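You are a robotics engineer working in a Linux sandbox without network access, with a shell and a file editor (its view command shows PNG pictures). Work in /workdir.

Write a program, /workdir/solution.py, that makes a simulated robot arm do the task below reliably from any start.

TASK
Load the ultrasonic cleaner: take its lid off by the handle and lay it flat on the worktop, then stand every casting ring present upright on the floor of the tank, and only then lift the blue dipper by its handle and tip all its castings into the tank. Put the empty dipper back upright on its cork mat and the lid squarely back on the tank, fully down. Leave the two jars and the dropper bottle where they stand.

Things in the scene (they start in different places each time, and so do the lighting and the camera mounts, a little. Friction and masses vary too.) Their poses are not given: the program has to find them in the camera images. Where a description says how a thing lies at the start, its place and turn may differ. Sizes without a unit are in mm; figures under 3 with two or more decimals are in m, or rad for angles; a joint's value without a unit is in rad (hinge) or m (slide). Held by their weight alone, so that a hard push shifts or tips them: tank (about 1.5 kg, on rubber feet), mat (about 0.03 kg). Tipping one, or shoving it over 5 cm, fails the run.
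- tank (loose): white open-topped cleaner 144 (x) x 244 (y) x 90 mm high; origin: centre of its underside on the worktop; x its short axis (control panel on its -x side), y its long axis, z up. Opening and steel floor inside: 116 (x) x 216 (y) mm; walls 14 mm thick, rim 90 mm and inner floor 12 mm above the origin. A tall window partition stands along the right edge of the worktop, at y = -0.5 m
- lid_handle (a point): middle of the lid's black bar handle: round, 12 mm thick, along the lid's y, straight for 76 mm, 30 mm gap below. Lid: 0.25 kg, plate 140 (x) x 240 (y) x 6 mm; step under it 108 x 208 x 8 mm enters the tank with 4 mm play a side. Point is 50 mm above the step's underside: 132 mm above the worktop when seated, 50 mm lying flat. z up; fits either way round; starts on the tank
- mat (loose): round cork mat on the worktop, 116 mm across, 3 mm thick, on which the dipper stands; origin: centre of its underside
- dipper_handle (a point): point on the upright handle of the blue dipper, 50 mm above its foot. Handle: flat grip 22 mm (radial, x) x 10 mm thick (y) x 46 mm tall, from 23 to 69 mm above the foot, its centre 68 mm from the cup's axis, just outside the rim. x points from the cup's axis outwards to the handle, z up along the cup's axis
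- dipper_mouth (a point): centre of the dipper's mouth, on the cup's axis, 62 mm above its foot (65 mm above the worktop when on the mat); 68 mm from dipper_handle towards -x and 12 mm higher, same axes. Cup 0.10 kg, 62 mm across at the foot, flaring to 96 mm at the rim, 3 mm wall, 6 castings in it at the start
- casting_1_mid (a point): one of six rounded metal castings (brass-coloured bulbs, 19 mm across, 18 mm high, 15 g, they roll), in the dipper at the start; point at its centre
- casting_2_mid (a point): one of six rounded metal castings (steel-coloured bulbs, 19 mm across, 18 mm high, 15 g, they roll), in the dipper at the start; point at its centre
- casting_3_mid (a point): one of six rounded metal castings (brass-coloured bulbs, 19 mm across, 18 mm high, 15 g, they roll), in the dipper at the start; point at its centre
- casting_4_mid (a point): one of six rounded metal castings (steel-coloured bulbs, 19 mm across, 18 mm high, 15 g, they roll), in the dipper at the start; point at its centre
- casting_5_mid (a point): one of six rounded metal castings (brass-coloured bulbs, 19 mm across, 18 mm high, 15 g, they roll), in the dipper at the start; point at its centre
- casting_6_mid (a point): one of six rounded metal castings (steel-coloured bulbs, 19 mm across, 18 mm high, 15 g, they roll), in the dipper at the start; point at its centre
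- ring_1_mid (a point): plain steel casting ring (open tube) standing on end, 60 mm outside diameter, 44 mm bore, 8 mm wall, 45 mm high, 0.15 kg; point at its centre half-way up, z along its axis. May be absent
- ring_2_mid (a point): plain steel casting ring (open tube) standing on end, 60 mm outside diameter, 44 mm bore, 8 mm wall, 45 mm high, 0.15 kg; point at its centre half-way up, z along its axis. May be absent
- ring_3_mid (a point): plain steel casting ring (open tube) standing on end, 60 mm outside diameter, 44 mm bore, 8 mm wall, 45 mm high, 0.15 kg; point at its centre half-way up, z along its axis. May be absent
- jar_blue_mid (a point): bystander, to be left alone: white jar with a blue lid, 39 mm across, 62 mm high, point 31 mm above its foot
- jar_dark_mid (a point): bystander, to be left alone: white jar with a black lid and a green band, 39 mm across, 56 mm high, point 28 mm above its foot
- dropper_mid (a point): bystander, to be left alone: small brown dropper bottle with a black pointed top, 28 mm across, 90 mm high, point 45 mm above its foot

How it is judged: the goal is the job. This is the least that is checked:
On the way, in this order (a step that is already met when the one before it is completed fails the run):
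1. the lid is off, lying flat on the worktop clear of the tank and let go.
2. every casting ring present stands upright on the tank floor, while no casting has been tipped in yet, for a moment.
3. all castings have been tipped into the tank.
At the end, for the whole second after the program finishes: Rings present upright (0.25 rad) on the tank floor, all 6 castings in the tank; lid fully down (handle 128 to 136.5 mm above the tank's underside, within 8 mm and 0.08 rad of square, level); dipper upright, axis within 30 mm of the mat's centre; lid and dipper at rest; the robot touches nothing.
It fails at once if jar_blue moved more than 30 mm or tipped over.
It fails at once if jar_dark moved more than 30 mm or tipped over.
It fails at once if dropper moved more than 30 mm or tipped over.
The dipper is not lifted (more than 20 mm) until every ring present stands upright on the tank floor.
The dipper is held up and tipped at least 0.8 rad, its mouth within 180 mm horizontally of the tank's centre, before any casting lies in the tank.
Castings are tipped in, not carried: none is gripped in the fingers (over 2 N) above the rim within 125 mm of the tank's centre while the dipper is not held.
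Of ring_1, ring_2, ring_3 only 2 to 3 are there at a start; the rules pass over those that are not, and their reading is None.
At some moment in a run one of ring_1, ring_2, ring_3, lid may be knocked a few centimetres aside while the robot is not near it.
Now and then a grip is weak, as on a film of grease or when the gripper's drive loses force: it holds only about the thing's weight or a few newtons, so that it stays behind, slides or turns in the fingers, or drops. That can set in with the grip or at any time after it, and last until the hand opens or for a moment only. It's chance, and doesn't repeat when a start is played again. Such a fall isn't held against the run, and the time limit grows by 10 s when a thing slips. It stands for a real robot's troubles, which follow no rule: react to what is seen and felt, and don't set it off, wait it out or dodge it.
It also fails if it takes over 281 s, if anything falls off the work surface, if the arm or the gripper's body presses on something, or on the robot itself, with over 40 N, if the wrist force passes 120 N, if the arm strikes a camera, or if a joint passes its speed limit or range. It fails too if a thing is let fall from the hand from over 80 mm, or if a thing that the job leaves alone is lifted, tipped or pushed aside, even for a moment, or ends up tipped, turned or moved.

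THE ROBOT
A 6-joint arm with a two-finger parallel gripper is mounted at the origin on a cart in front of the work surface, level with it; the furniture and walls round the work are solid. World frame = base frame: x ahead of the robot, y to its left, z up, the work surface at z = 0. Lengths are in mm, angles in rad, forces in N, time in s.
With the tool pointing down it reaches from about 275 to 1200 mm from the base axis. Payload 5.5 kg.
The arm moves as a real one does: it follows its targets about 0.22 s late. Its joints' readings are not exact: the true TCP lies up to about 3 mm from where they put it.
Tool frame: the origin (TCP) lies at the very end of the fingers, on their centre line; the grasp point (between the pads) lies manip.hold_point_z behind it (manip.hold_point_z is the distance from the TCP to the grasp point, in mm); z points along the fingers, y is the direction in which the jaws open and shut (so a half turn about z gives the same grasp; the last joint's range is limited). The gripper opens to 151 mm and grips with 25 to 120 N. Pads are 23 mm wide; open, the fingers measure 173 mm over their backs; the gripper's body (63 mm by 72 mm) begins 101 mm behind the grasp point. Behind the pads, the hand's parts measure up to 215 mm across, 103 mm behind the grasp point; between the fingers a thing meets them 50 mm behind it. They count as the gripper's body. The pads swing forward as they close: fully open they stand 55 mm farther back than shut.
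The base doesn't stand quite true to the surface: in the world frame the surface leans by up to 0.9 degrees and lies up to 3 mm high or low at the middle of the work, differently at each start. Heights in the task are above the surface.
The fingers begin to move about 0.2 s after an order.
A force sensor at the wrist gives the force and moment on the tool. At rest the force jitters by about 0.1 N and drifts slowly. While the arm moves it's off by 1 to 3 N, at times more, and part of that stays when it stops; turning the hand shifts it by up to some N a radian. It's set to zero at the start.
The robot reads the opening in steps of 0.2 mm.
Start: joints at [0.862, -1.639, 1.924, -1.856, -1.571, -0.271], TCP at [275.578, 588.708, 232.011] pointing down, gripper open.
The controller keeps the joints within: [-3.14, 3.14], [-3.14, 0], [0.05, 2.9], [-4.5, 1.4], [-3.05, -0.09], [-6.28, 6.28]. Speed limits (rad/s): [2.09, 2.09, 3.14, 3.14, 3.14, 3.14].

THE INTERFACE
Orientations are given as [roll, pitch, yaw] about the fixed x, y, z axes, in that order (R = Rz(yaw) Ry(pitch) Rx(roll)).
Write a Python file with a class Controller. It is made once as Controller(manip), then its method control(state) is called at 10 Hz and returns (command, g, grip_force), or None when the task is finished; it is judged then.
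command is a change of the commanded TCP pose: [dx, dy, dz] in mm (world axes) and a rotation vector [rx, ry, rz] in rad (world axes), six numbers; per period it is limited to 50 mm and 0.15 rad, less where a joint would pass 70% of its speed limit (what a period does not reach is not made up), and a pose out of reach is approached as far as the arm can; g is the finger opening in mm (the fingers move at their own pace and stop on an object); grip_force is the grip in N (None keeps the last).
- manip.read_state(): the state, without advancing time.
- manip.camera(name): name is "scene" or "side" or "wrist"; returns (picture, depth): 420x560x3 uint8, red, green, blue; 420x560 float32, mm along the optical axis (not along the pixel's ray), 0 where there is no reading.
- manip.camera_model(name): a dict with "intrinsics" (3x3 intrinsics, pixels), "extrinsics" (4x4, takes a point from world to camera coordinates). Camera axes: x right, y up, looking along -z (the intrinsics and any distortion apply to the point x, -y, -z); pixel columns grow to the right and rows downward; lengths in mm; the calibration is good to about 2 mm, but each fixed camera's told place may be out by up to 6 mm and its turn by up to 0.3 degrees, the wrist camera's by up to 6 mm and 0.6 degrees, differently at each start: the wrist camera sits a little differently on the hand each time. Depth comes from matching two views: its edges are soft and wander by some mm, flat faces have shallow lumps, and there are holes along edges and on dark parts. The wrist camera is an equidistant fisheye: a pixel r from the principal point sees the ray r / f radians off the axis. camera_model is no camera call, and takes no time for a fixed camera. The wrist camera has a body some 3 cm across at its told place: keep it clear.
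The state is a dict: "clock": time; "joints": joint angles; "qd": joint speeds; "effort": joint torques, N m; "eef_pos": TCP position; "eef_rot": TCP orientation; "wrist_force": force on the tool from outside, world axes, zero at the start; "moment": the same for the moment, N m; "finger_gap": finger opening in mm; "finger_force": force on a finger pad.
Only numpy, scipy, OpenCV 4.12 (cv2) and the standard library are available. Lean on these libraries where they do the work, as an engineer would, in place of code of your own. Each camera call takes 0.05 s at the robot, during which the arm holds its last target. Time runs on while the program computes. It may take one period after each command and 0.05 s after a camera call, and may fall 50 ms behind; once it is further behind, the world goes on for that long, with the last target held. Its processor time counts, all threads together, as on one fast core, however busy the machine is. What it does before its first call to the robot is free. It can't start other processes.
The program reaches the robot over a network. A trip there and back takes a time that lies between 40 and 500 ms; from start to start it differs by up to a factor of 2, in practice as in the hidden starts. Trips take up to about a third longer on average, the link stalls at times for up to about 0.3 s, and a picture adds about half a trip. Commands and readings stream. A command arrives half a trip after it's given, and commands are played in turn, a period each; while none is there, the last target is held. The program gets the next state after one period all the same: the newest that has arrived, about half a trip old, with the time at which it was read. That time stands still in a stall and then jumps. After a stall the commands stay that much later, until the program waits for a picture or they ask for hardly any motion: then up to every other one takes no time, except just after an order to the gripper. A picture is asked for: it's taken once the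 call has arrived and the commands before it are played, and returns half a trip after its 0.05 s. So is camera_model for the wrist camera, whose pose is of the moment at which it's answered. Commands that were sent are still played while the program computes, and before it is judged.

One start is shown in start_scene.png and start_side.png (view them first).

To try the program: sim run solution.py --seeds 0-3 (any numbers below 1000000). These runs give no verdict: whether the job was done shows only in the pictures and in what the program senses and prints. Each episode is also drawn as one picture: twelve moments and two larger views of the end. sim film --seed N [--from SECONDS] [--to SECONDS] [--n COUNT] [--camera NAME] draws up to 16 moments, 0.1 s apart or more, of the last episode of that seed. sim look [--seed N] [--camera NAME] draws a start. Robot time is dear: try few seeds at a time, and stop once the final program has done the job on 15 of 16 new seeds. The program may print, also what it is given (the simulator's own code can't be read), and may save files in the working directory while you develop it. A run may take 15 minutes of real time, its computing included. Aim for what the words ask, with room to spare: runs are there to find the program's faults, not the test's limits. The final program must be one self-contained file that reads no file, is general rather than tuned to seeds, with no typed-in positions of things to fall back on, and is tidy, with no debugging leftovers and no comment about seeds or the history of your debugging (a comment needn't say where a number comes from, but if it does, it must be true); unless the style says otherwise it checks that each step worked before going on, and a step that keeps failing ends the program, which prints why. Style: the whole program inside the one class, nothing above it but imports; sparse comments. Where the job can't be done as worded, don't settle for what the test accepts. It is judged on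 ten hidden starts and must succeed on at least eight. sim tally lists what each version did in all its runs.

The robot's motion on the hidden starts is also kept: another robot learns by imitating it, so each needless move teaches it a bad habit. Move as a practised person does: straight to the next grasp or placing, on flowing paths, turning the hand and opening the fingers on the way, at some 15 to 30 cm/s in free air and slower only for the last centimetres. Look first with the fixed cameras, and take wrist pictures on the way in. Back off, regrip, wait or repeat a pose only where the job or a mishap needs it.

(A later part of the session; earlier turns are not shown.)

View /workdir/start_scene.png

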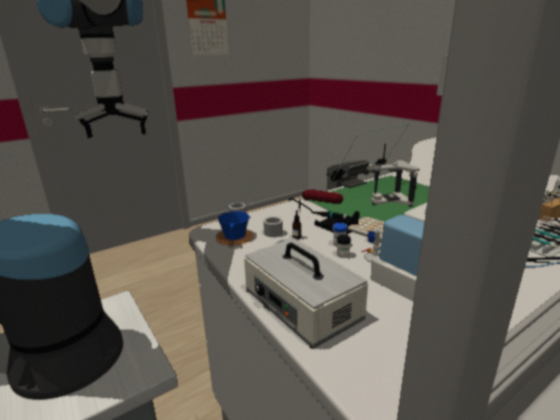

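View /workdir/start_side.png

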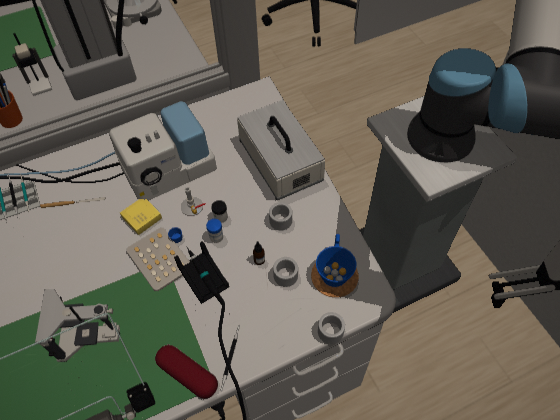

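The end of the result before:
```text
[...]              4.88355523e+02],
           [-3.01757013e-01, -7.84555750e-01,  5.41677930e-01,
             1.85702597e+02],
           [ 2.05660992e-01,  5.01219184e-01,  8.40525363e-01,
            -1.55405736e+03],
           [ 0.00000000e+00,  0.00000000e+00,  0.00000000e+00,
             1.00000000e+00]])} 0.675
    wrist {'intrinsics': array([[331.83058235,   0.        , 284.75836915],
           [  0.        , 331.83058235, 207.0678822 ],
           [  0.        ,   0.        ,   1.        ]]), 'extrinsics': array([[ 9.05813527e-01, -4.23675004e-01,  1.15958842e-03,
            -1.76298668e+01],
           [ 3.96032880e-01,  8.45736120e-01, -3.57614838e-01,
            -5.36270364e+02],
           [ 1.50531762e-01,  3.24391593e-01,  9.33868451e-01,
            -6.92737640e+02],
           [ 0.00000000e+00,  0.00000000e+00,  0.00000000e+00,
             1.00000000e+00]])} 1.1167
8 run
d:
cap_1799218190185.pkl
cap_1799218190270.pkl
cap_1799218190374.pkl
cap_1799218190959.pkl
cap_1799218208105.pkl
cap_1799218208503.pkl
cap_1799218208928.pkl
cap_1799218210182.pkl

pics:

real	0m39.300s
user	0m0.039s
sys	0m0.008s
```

```bash
cd /workdir; cat > lib.py <<'E'
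import numpy as np, pickle, glob, cv2
K0=[-397.40,-414.12,-407.92,-404.91,-410.86,-404.05,-402.93,-406.13]
def load():
    o={}
    for f in glob.glob('/workdir/d/cap_*.pkl'):
        d=pickle.load(open(f,'rb'))
        i=int(np.argmin(np.abs(np.array(K0)-d['scene'][2]['extrinsics'][0,3]))); o[i]=d
    return [o[i] for i in sorted(o)]
def cloud(dep,mod,fish=False):
    K=mod['intrinsics'];v,u=np.mgrid[:420,:560]
    x=(u-K[0,2])/K[0,0];y=(v-K[1,2])/K[1,1]
    if fish:
        r=np.hypot(x,y)+1e-9;s=np.tan(r)/r;x=x*s;y=y*s
    p=np.stack([x*dep,-y*dep,-dep],-1)
    T=np.linalg.inv(mod['extrinsics'])
    return p@T[:3,:3].T+T[:3,3]
def ortho(P,C,x0=250,x1=950,y0=-550,y1=450,s=1,r=1):
    W=int((y1-y0)*s);H=int((x1-x0)*s)
    im=np.zeros((H,W,3),np.uint8);h=np.full((H,W),-50.)
    k=(P[:,2]>-30)&(P[:,2]<250);P=P[k];C=C[k]
    o=np.argsort(P[:,2]);P=P[o];C=C[o]
    for dr in range(-r,r+1):
      for dc in range(-r,r+1):
        R=((x1-P[:,0])*s).astype(int)+dr;Cc=((y1-P[:,1])*s).astype(int)+dc
        k=(R>=0)&(R<H)&(Cc>=0)&(Cc<W)
        R=R[k];Cc=Cc[k];z=P[k,2];c=C[k];k=z>h[R,Cc]
        h[R[k],Cc[k]]=z[k];im[R[k],Cc[k]]=c[k]
    hc=cv2.applyColorMap(np.clip((h+10)*1.7,0,255).astype(np.uint8),cv2.COLORMAP_TURBO)
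    im=im[...,::-1].copy()
    for I in (im,hc):
        for x in range(int(np.ceil(x0/100))*100,int(x1),100):
            cv2.line(I,(0,int((x1-x)*s)),(12,int((x1-x)*s)),(255,255,0));cv2.putText(I,str(x),(14,int((x1-x)*s)+4),0,.4,(255,255,0))
        for y in range(int(np.ceil(y0/100))*100,int(y1),100):
            cv2.line(I,(int((y1-y)*s),H),(int((y1-y)*s),H-12),(255,255,0));cv2.putText(I,str(y),(int((y1-y)*s)-12,H-14),0,.4,(255,255,0))
    return im,hc
E
cat > v1.py <<'E'
from lib import *
D=load()
d=D[0]
rows=[]
for n in ('side','scene'):
    (im,dep),_,mod=d[n];P=cloud(dep,mod);k=dep>0
    print(n,np.linalg.inv(mod['extrinsics'])[:3,3])
    rows.append(np.hstack(ortho(P[k],im[k])))
cv2.imwrite('o.png',np.vstack(rows))
cv2.imwrite('a.png',np.vstack([np.hstack([D[4*j+i]['side'][0][0][40:400,100:420,::-1] for i in range(4)]) for j in range(2)]).repeat(3,0).repeat(3,1)[::2,::2])
def dv(d): return cv2.applyColorMap((d/2%256).astype(np.uint8),cv2.COLORMAP_TURBO)*(d>0)[...,None].astype(np.uint8)
cv2.imwrite('b.png',np.vstack([np.hstack([d[n][0][0][...,::-1] for n in('side','scene','wrist')]),np.hstack([dv(d[n][0][1]) for n in('side','scene','wrist')])]))
from scipy.spatial.transform import Rotation as R
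T=np.eye(4);T[:3,:3]=R.from_euler('xyz',d['st']['eef_rot']).as_matrix();T[:3,3]=d['st']['eef_pos']
print(np.linalg.inv(d['wrist'][2]['extrinsics']@T).round(3))
E
python3 v1.py
```

View /workdir/o.png

View /workdir/a.png

View /workdir/b.png

```text
side [ 837.18807449  769.90006131 1203.46872129]
scene [  14.44590703 -699.23772508  485.0721855 ]
[[ 0.00000e+00  9.34000e-01  3.58000e-01  9.85350e+01]
 [ 1.00000e+00  0.00000e+00 -1.00000e-03  1.68700e+01]
 [-1.00000e-03  3.58000e-01 -9.34000e-01 -2.23164e+02]
 [ 0.00000e+00  0.00000e+00  0.00000e+00  1.00000e+00]]
```

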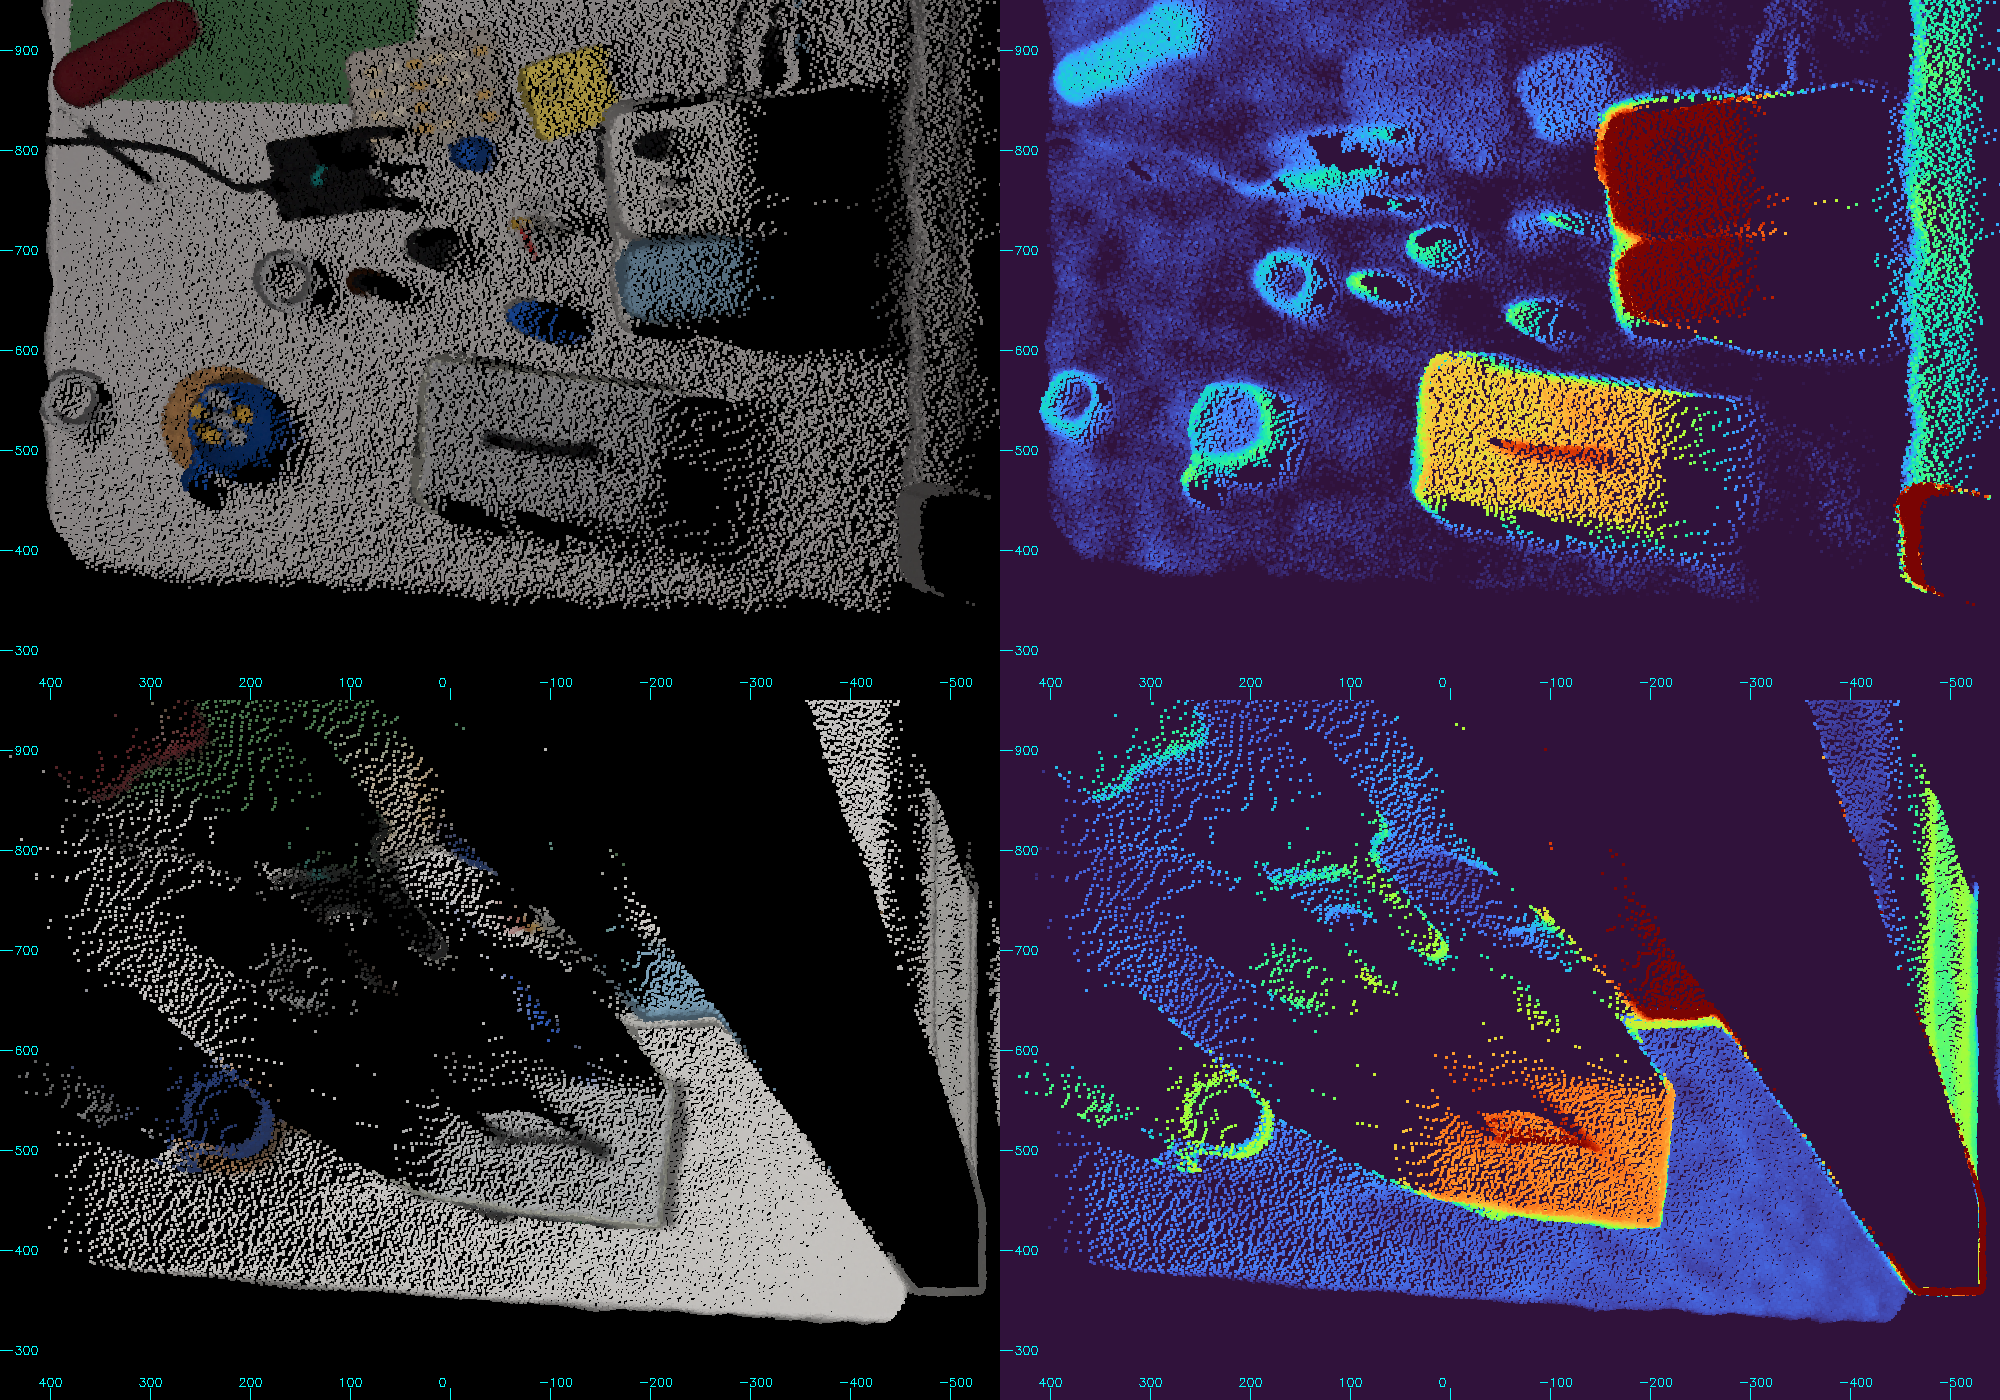

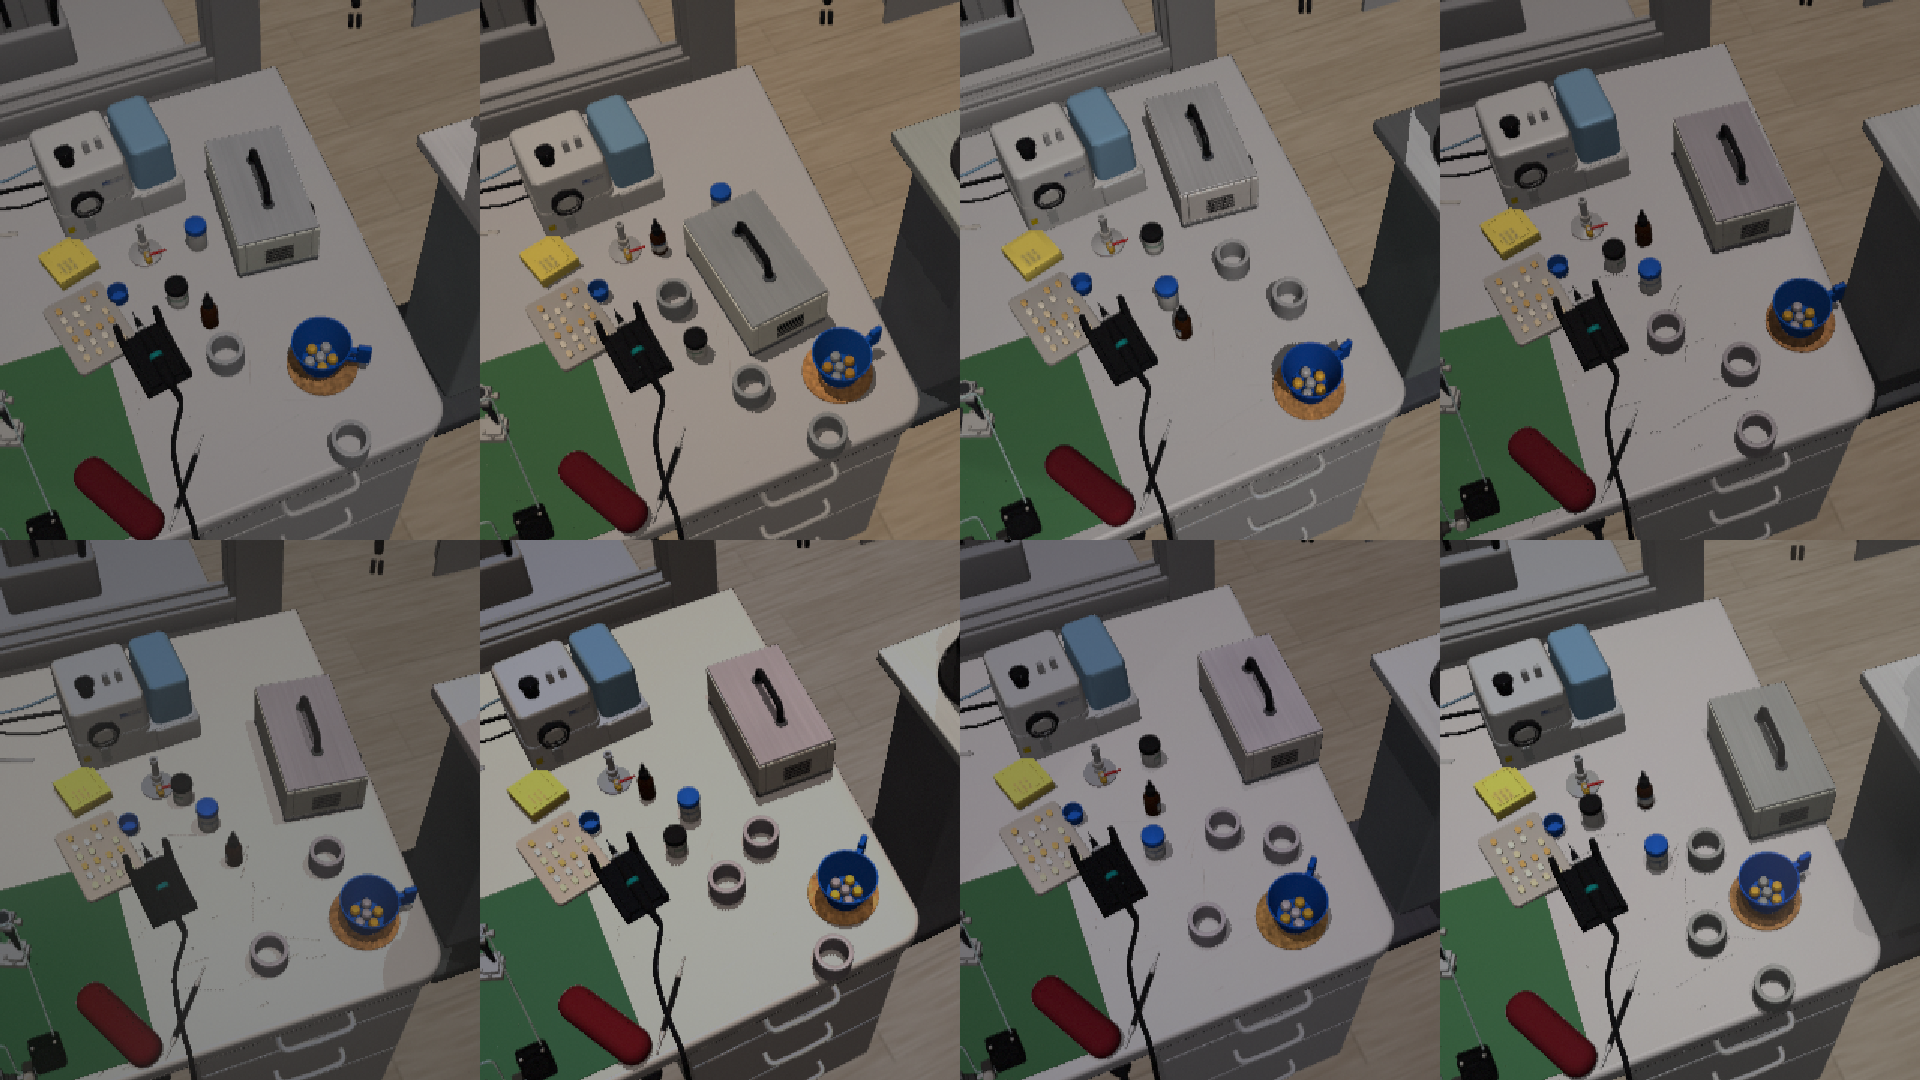

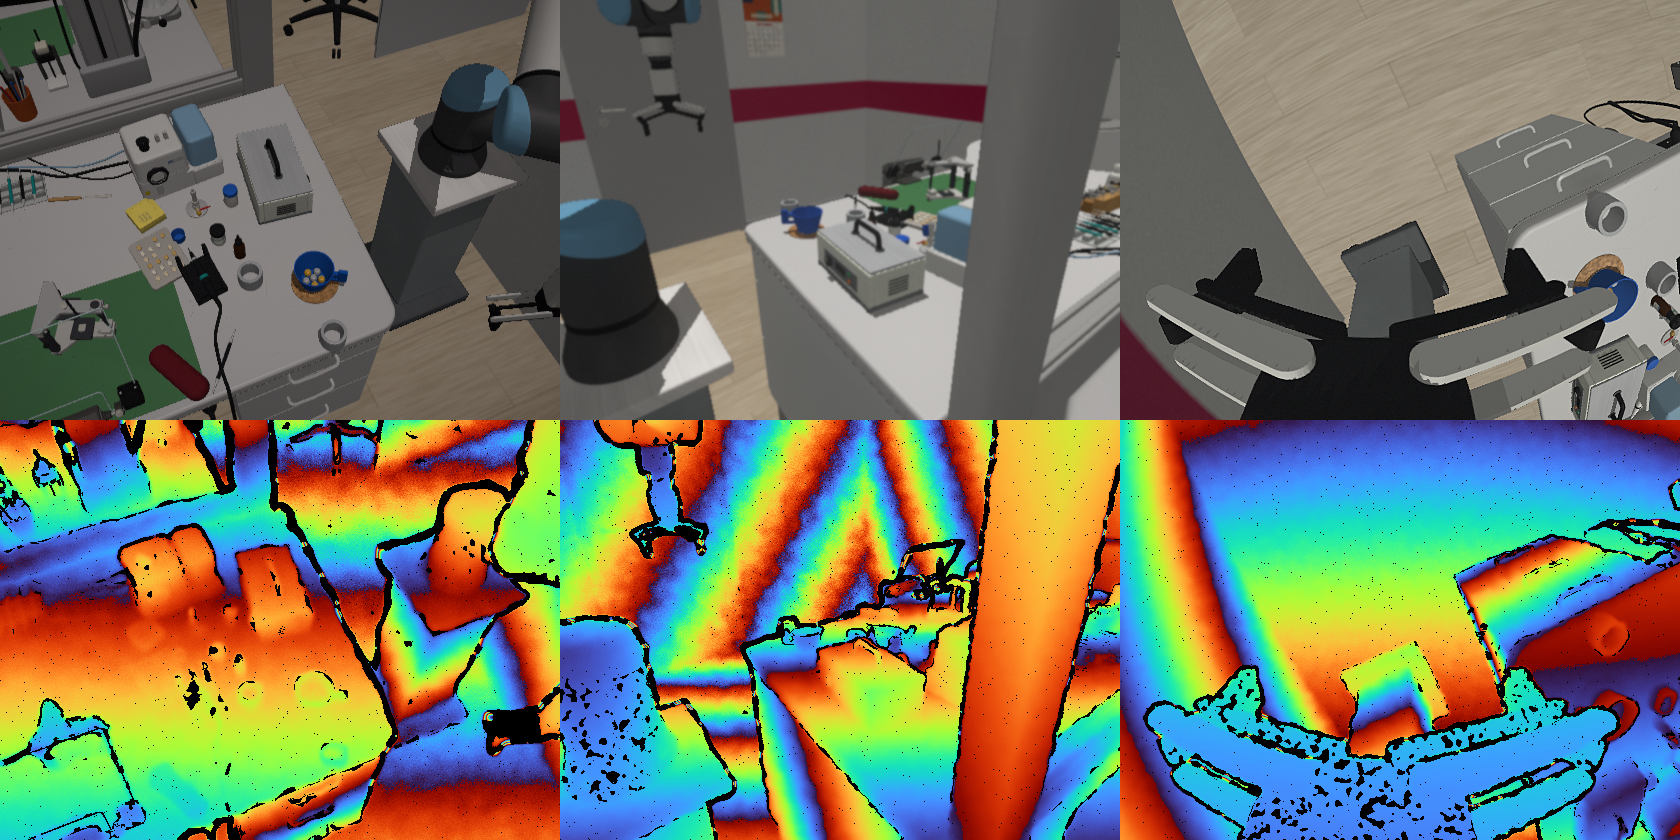

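```bash
cd /workdir; cat > cap.py <<'E'
import numpy as np, pickle, time, os
class Controller:
    def __init__(s, m):
        s.m=m
    def control(s, st):
        m=s.m
        out={'st':st}
        for n in ('scene','side','wrist'):
            out[n]=[m.camera(n),None,m.camera_model(n)]
        k=out['scene'][2]['extrinsics'][0,3]
        print('%.3f'%k)
        pickle.dump(out,open('/workdir/d/cap_%.3f.pkl'%k,'wb'))
        return None
E
sim run cap.py --seeds 8-27 > log; grep -A3 ^seed log | grep -E '^ +-[0-9]' | tr -d ' ' | tr '\n' ',' > ks; sed -i "s/-406.13\]/-406.13,$(cat ks)]/" lib.py; head -2 lib.py
cat > v2.py <<'E'
from lib import *
D=load();print(len(D))
def plane(P):
    k=(P[...,0]>380)&(P[...,0]<1000)&(abs(P[...,1])<400)&(abs(P[...,2])<25)
    Q=P[k];A=np.c_[Q[:,0]-550,Q[:,1],np.ones(len(Q))];w=np.ones(len(Q),bool)
    for t in (10,6,4,3,3,3):
        c=np.linalg.lstsq(A[w],Q[w,2],rcond=None)[0];w=abs(A@c-Q[:,2])<t
    return c
ims=[]
for i,d in enumerate(D):
    s=''
    for n in ('scene','wrist','side'):
        (im,dep),_,mod=d[n];P=cloud(dep,mod,n=='wrist');c=plane(P[dep>0]);s+=' %s %6.2f %6.2f %6.1f'%(n,c[0]*57.3,c[1]*57.3,c[2])
    print(i,s)
    P[...,2]-=(P[...,0]-550)*c[0]+P[...,1]*c[1]+c[2];k=dep>0
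    ims.append(ortho(P[k],im[k],300,950,-500,450,.5,1)[0])
    if i==2: cv2.imwrite('o.png',np.hstack(ortho(P[k],im[k],300,1400,-550,450,1,1)))
cv2.imwrite('a.png',(np.vstack([np.hstack(ims[4*j:4*j+4]) for j in range(7)])*1.4).clip(0,255).astype(np.uint8))
cv2.imwrite('b.png',np.vstack([np.hstack([D[2*j+i]['wrist'][0][0][220:,:,::-1] for i in range(2)]) for j in range(3)]).repeat(2,0).repeat(2,1))
E
python3 v2.py
```

View /workdir/a.png

View /workdir/o.png

View /workdir/b.png

```text
import numpy as np, pickle, glob, cv2
K0=[-397.40,-414.12,-407.92,-404.91,-410.86,-404.05,-402.93,-406.13,-412.924,-394.387,-410.913,-391.923,-404.924,-409.492,-409.058,-407.818,-404.013,-405.949,-400.998,-402.736,-407.936,-404.938,-401.225,-404.840,-406.771,-406.978,-390.878,-409.979,]
28
0  scene  -0.08   0.88    7.9 wrist  -0.71   0.56   -2.8 side   0.20   0.56   -8.4
1  scene  -0.45   0.37    3.7 wrist  -1.15  -0.08   -2.0 side  -0.48  -0.16   -4.1
2  scene   0.38   1.01   -0.4 wrist   0.21   0.47   -1.5 side   0.68   0.77   -7.6
3  scene   1.04   0.49   -1.9 wrist   0.37   0.20   -4.9 side   1.34  -0.15    1.6
4  scene  -0.51  -0.01    7.8 wrist  -0.96  -0.22   -1.2 side  -0.38  -0.03   -1.7
5  scene   0.04   0.71    0.3 wrist  -0.24   0.73   -8.0 side   0.47   0.83  -10.5
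6  scene  -0.30   0.34    8.3 wrist  -1.13   0.11    4.6 side   0.06   0.17    0.5
7  scene   0.52   0.88   -1.2 wrist   0.09   0.32    2.4 side   0.64   0.60    7.1
8  scene   0.29  -0.06    3.7 wrist  -0.36  -0.29    2.0 side  -0.12  -0.27    9.1
9  scene  -0.04  -0.09    4.3 wrist  -0.53   0.01   -1.2 side  -0.46  -0.07   -8.3
10  scene  -0.25   0.62    7.4 wrist  -1.06   0.40   -9.0 side  -0.45   0.40   -1.7
11  scene   0.31  -0.11   -5.5 wrist   0.45  -0.54    0.8 side   0.74  -0.25    6.7
12  scene   0.94  -0.30    0.9 wrist   0.05  -0.40   -1.0 side   0.79  -0.40    6.9
13  scene  -0.13   0.40    3.3 wrist  -0.38   0.38   -1.2 side  -0.38   0.15   -0.1
14  scene   0.75   0.01    5.8 wrist  -0.00  -0.16   -3.4 side   0.82  -0.32  -10.3
15  scene   0.46   1.05   -1.9 wrist  -0.60   0.27    2.0 side   0.33   0.68   -3.3
16  scene   0.15  -0.10    4.1 wrist  -0.26  -0.58    8.0 side   0.25  -0.50    7.1
17  scene   0.17   0.84    3.2 wrist   0.23   0.55    2.2 side   0.51   0.38    1.5
18  scene   1.03   0.35    6.2 wrist   0.47   0.08    4.7 side   1.06   0.31   -1.0
19  scene   0.47   0.45   -3.3 wrist   0.40   0.79   -7.9 side   0.84   0.40    5.3
20  scene   1.02  -0.48    5.6 wrist  -0.09  -0.80    3.1 side   0.77  -0.78    4.4
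21  scene  -0.39   0.04   11.9 wrist  -0.72  -0.46    2.8 side  -0.64  -0.38    2.3
22  scene  -0.18   0.01   -3.1 wrist  -0.43  -0.00   -6.3 side  -0.27  -0.24    0.3
23  scene   0.58  -0.21    6.0 wrist   0.18  -0.81   10.8 side   0.37  -0.42    6.4
24  scene   0.78   0.66   -3.6 wrist   0.21   0.99   -9.4 side   0.92   0.49   -0.9
25  scene  -0.44  -0.02   -2.6 wrist  -1.11   0.12   -5.1 side  -0.36  -0.16    1.8
26  scene  -0.10   0.05   -4.3 wrist  -0.69  -0.40   -0.6 side   0.22  -0.24   -1.7
27  scene   0.85   0.76    0.1 wrist   0.72   0.59   -1.9 side   0.76   0.64   -2.3
```

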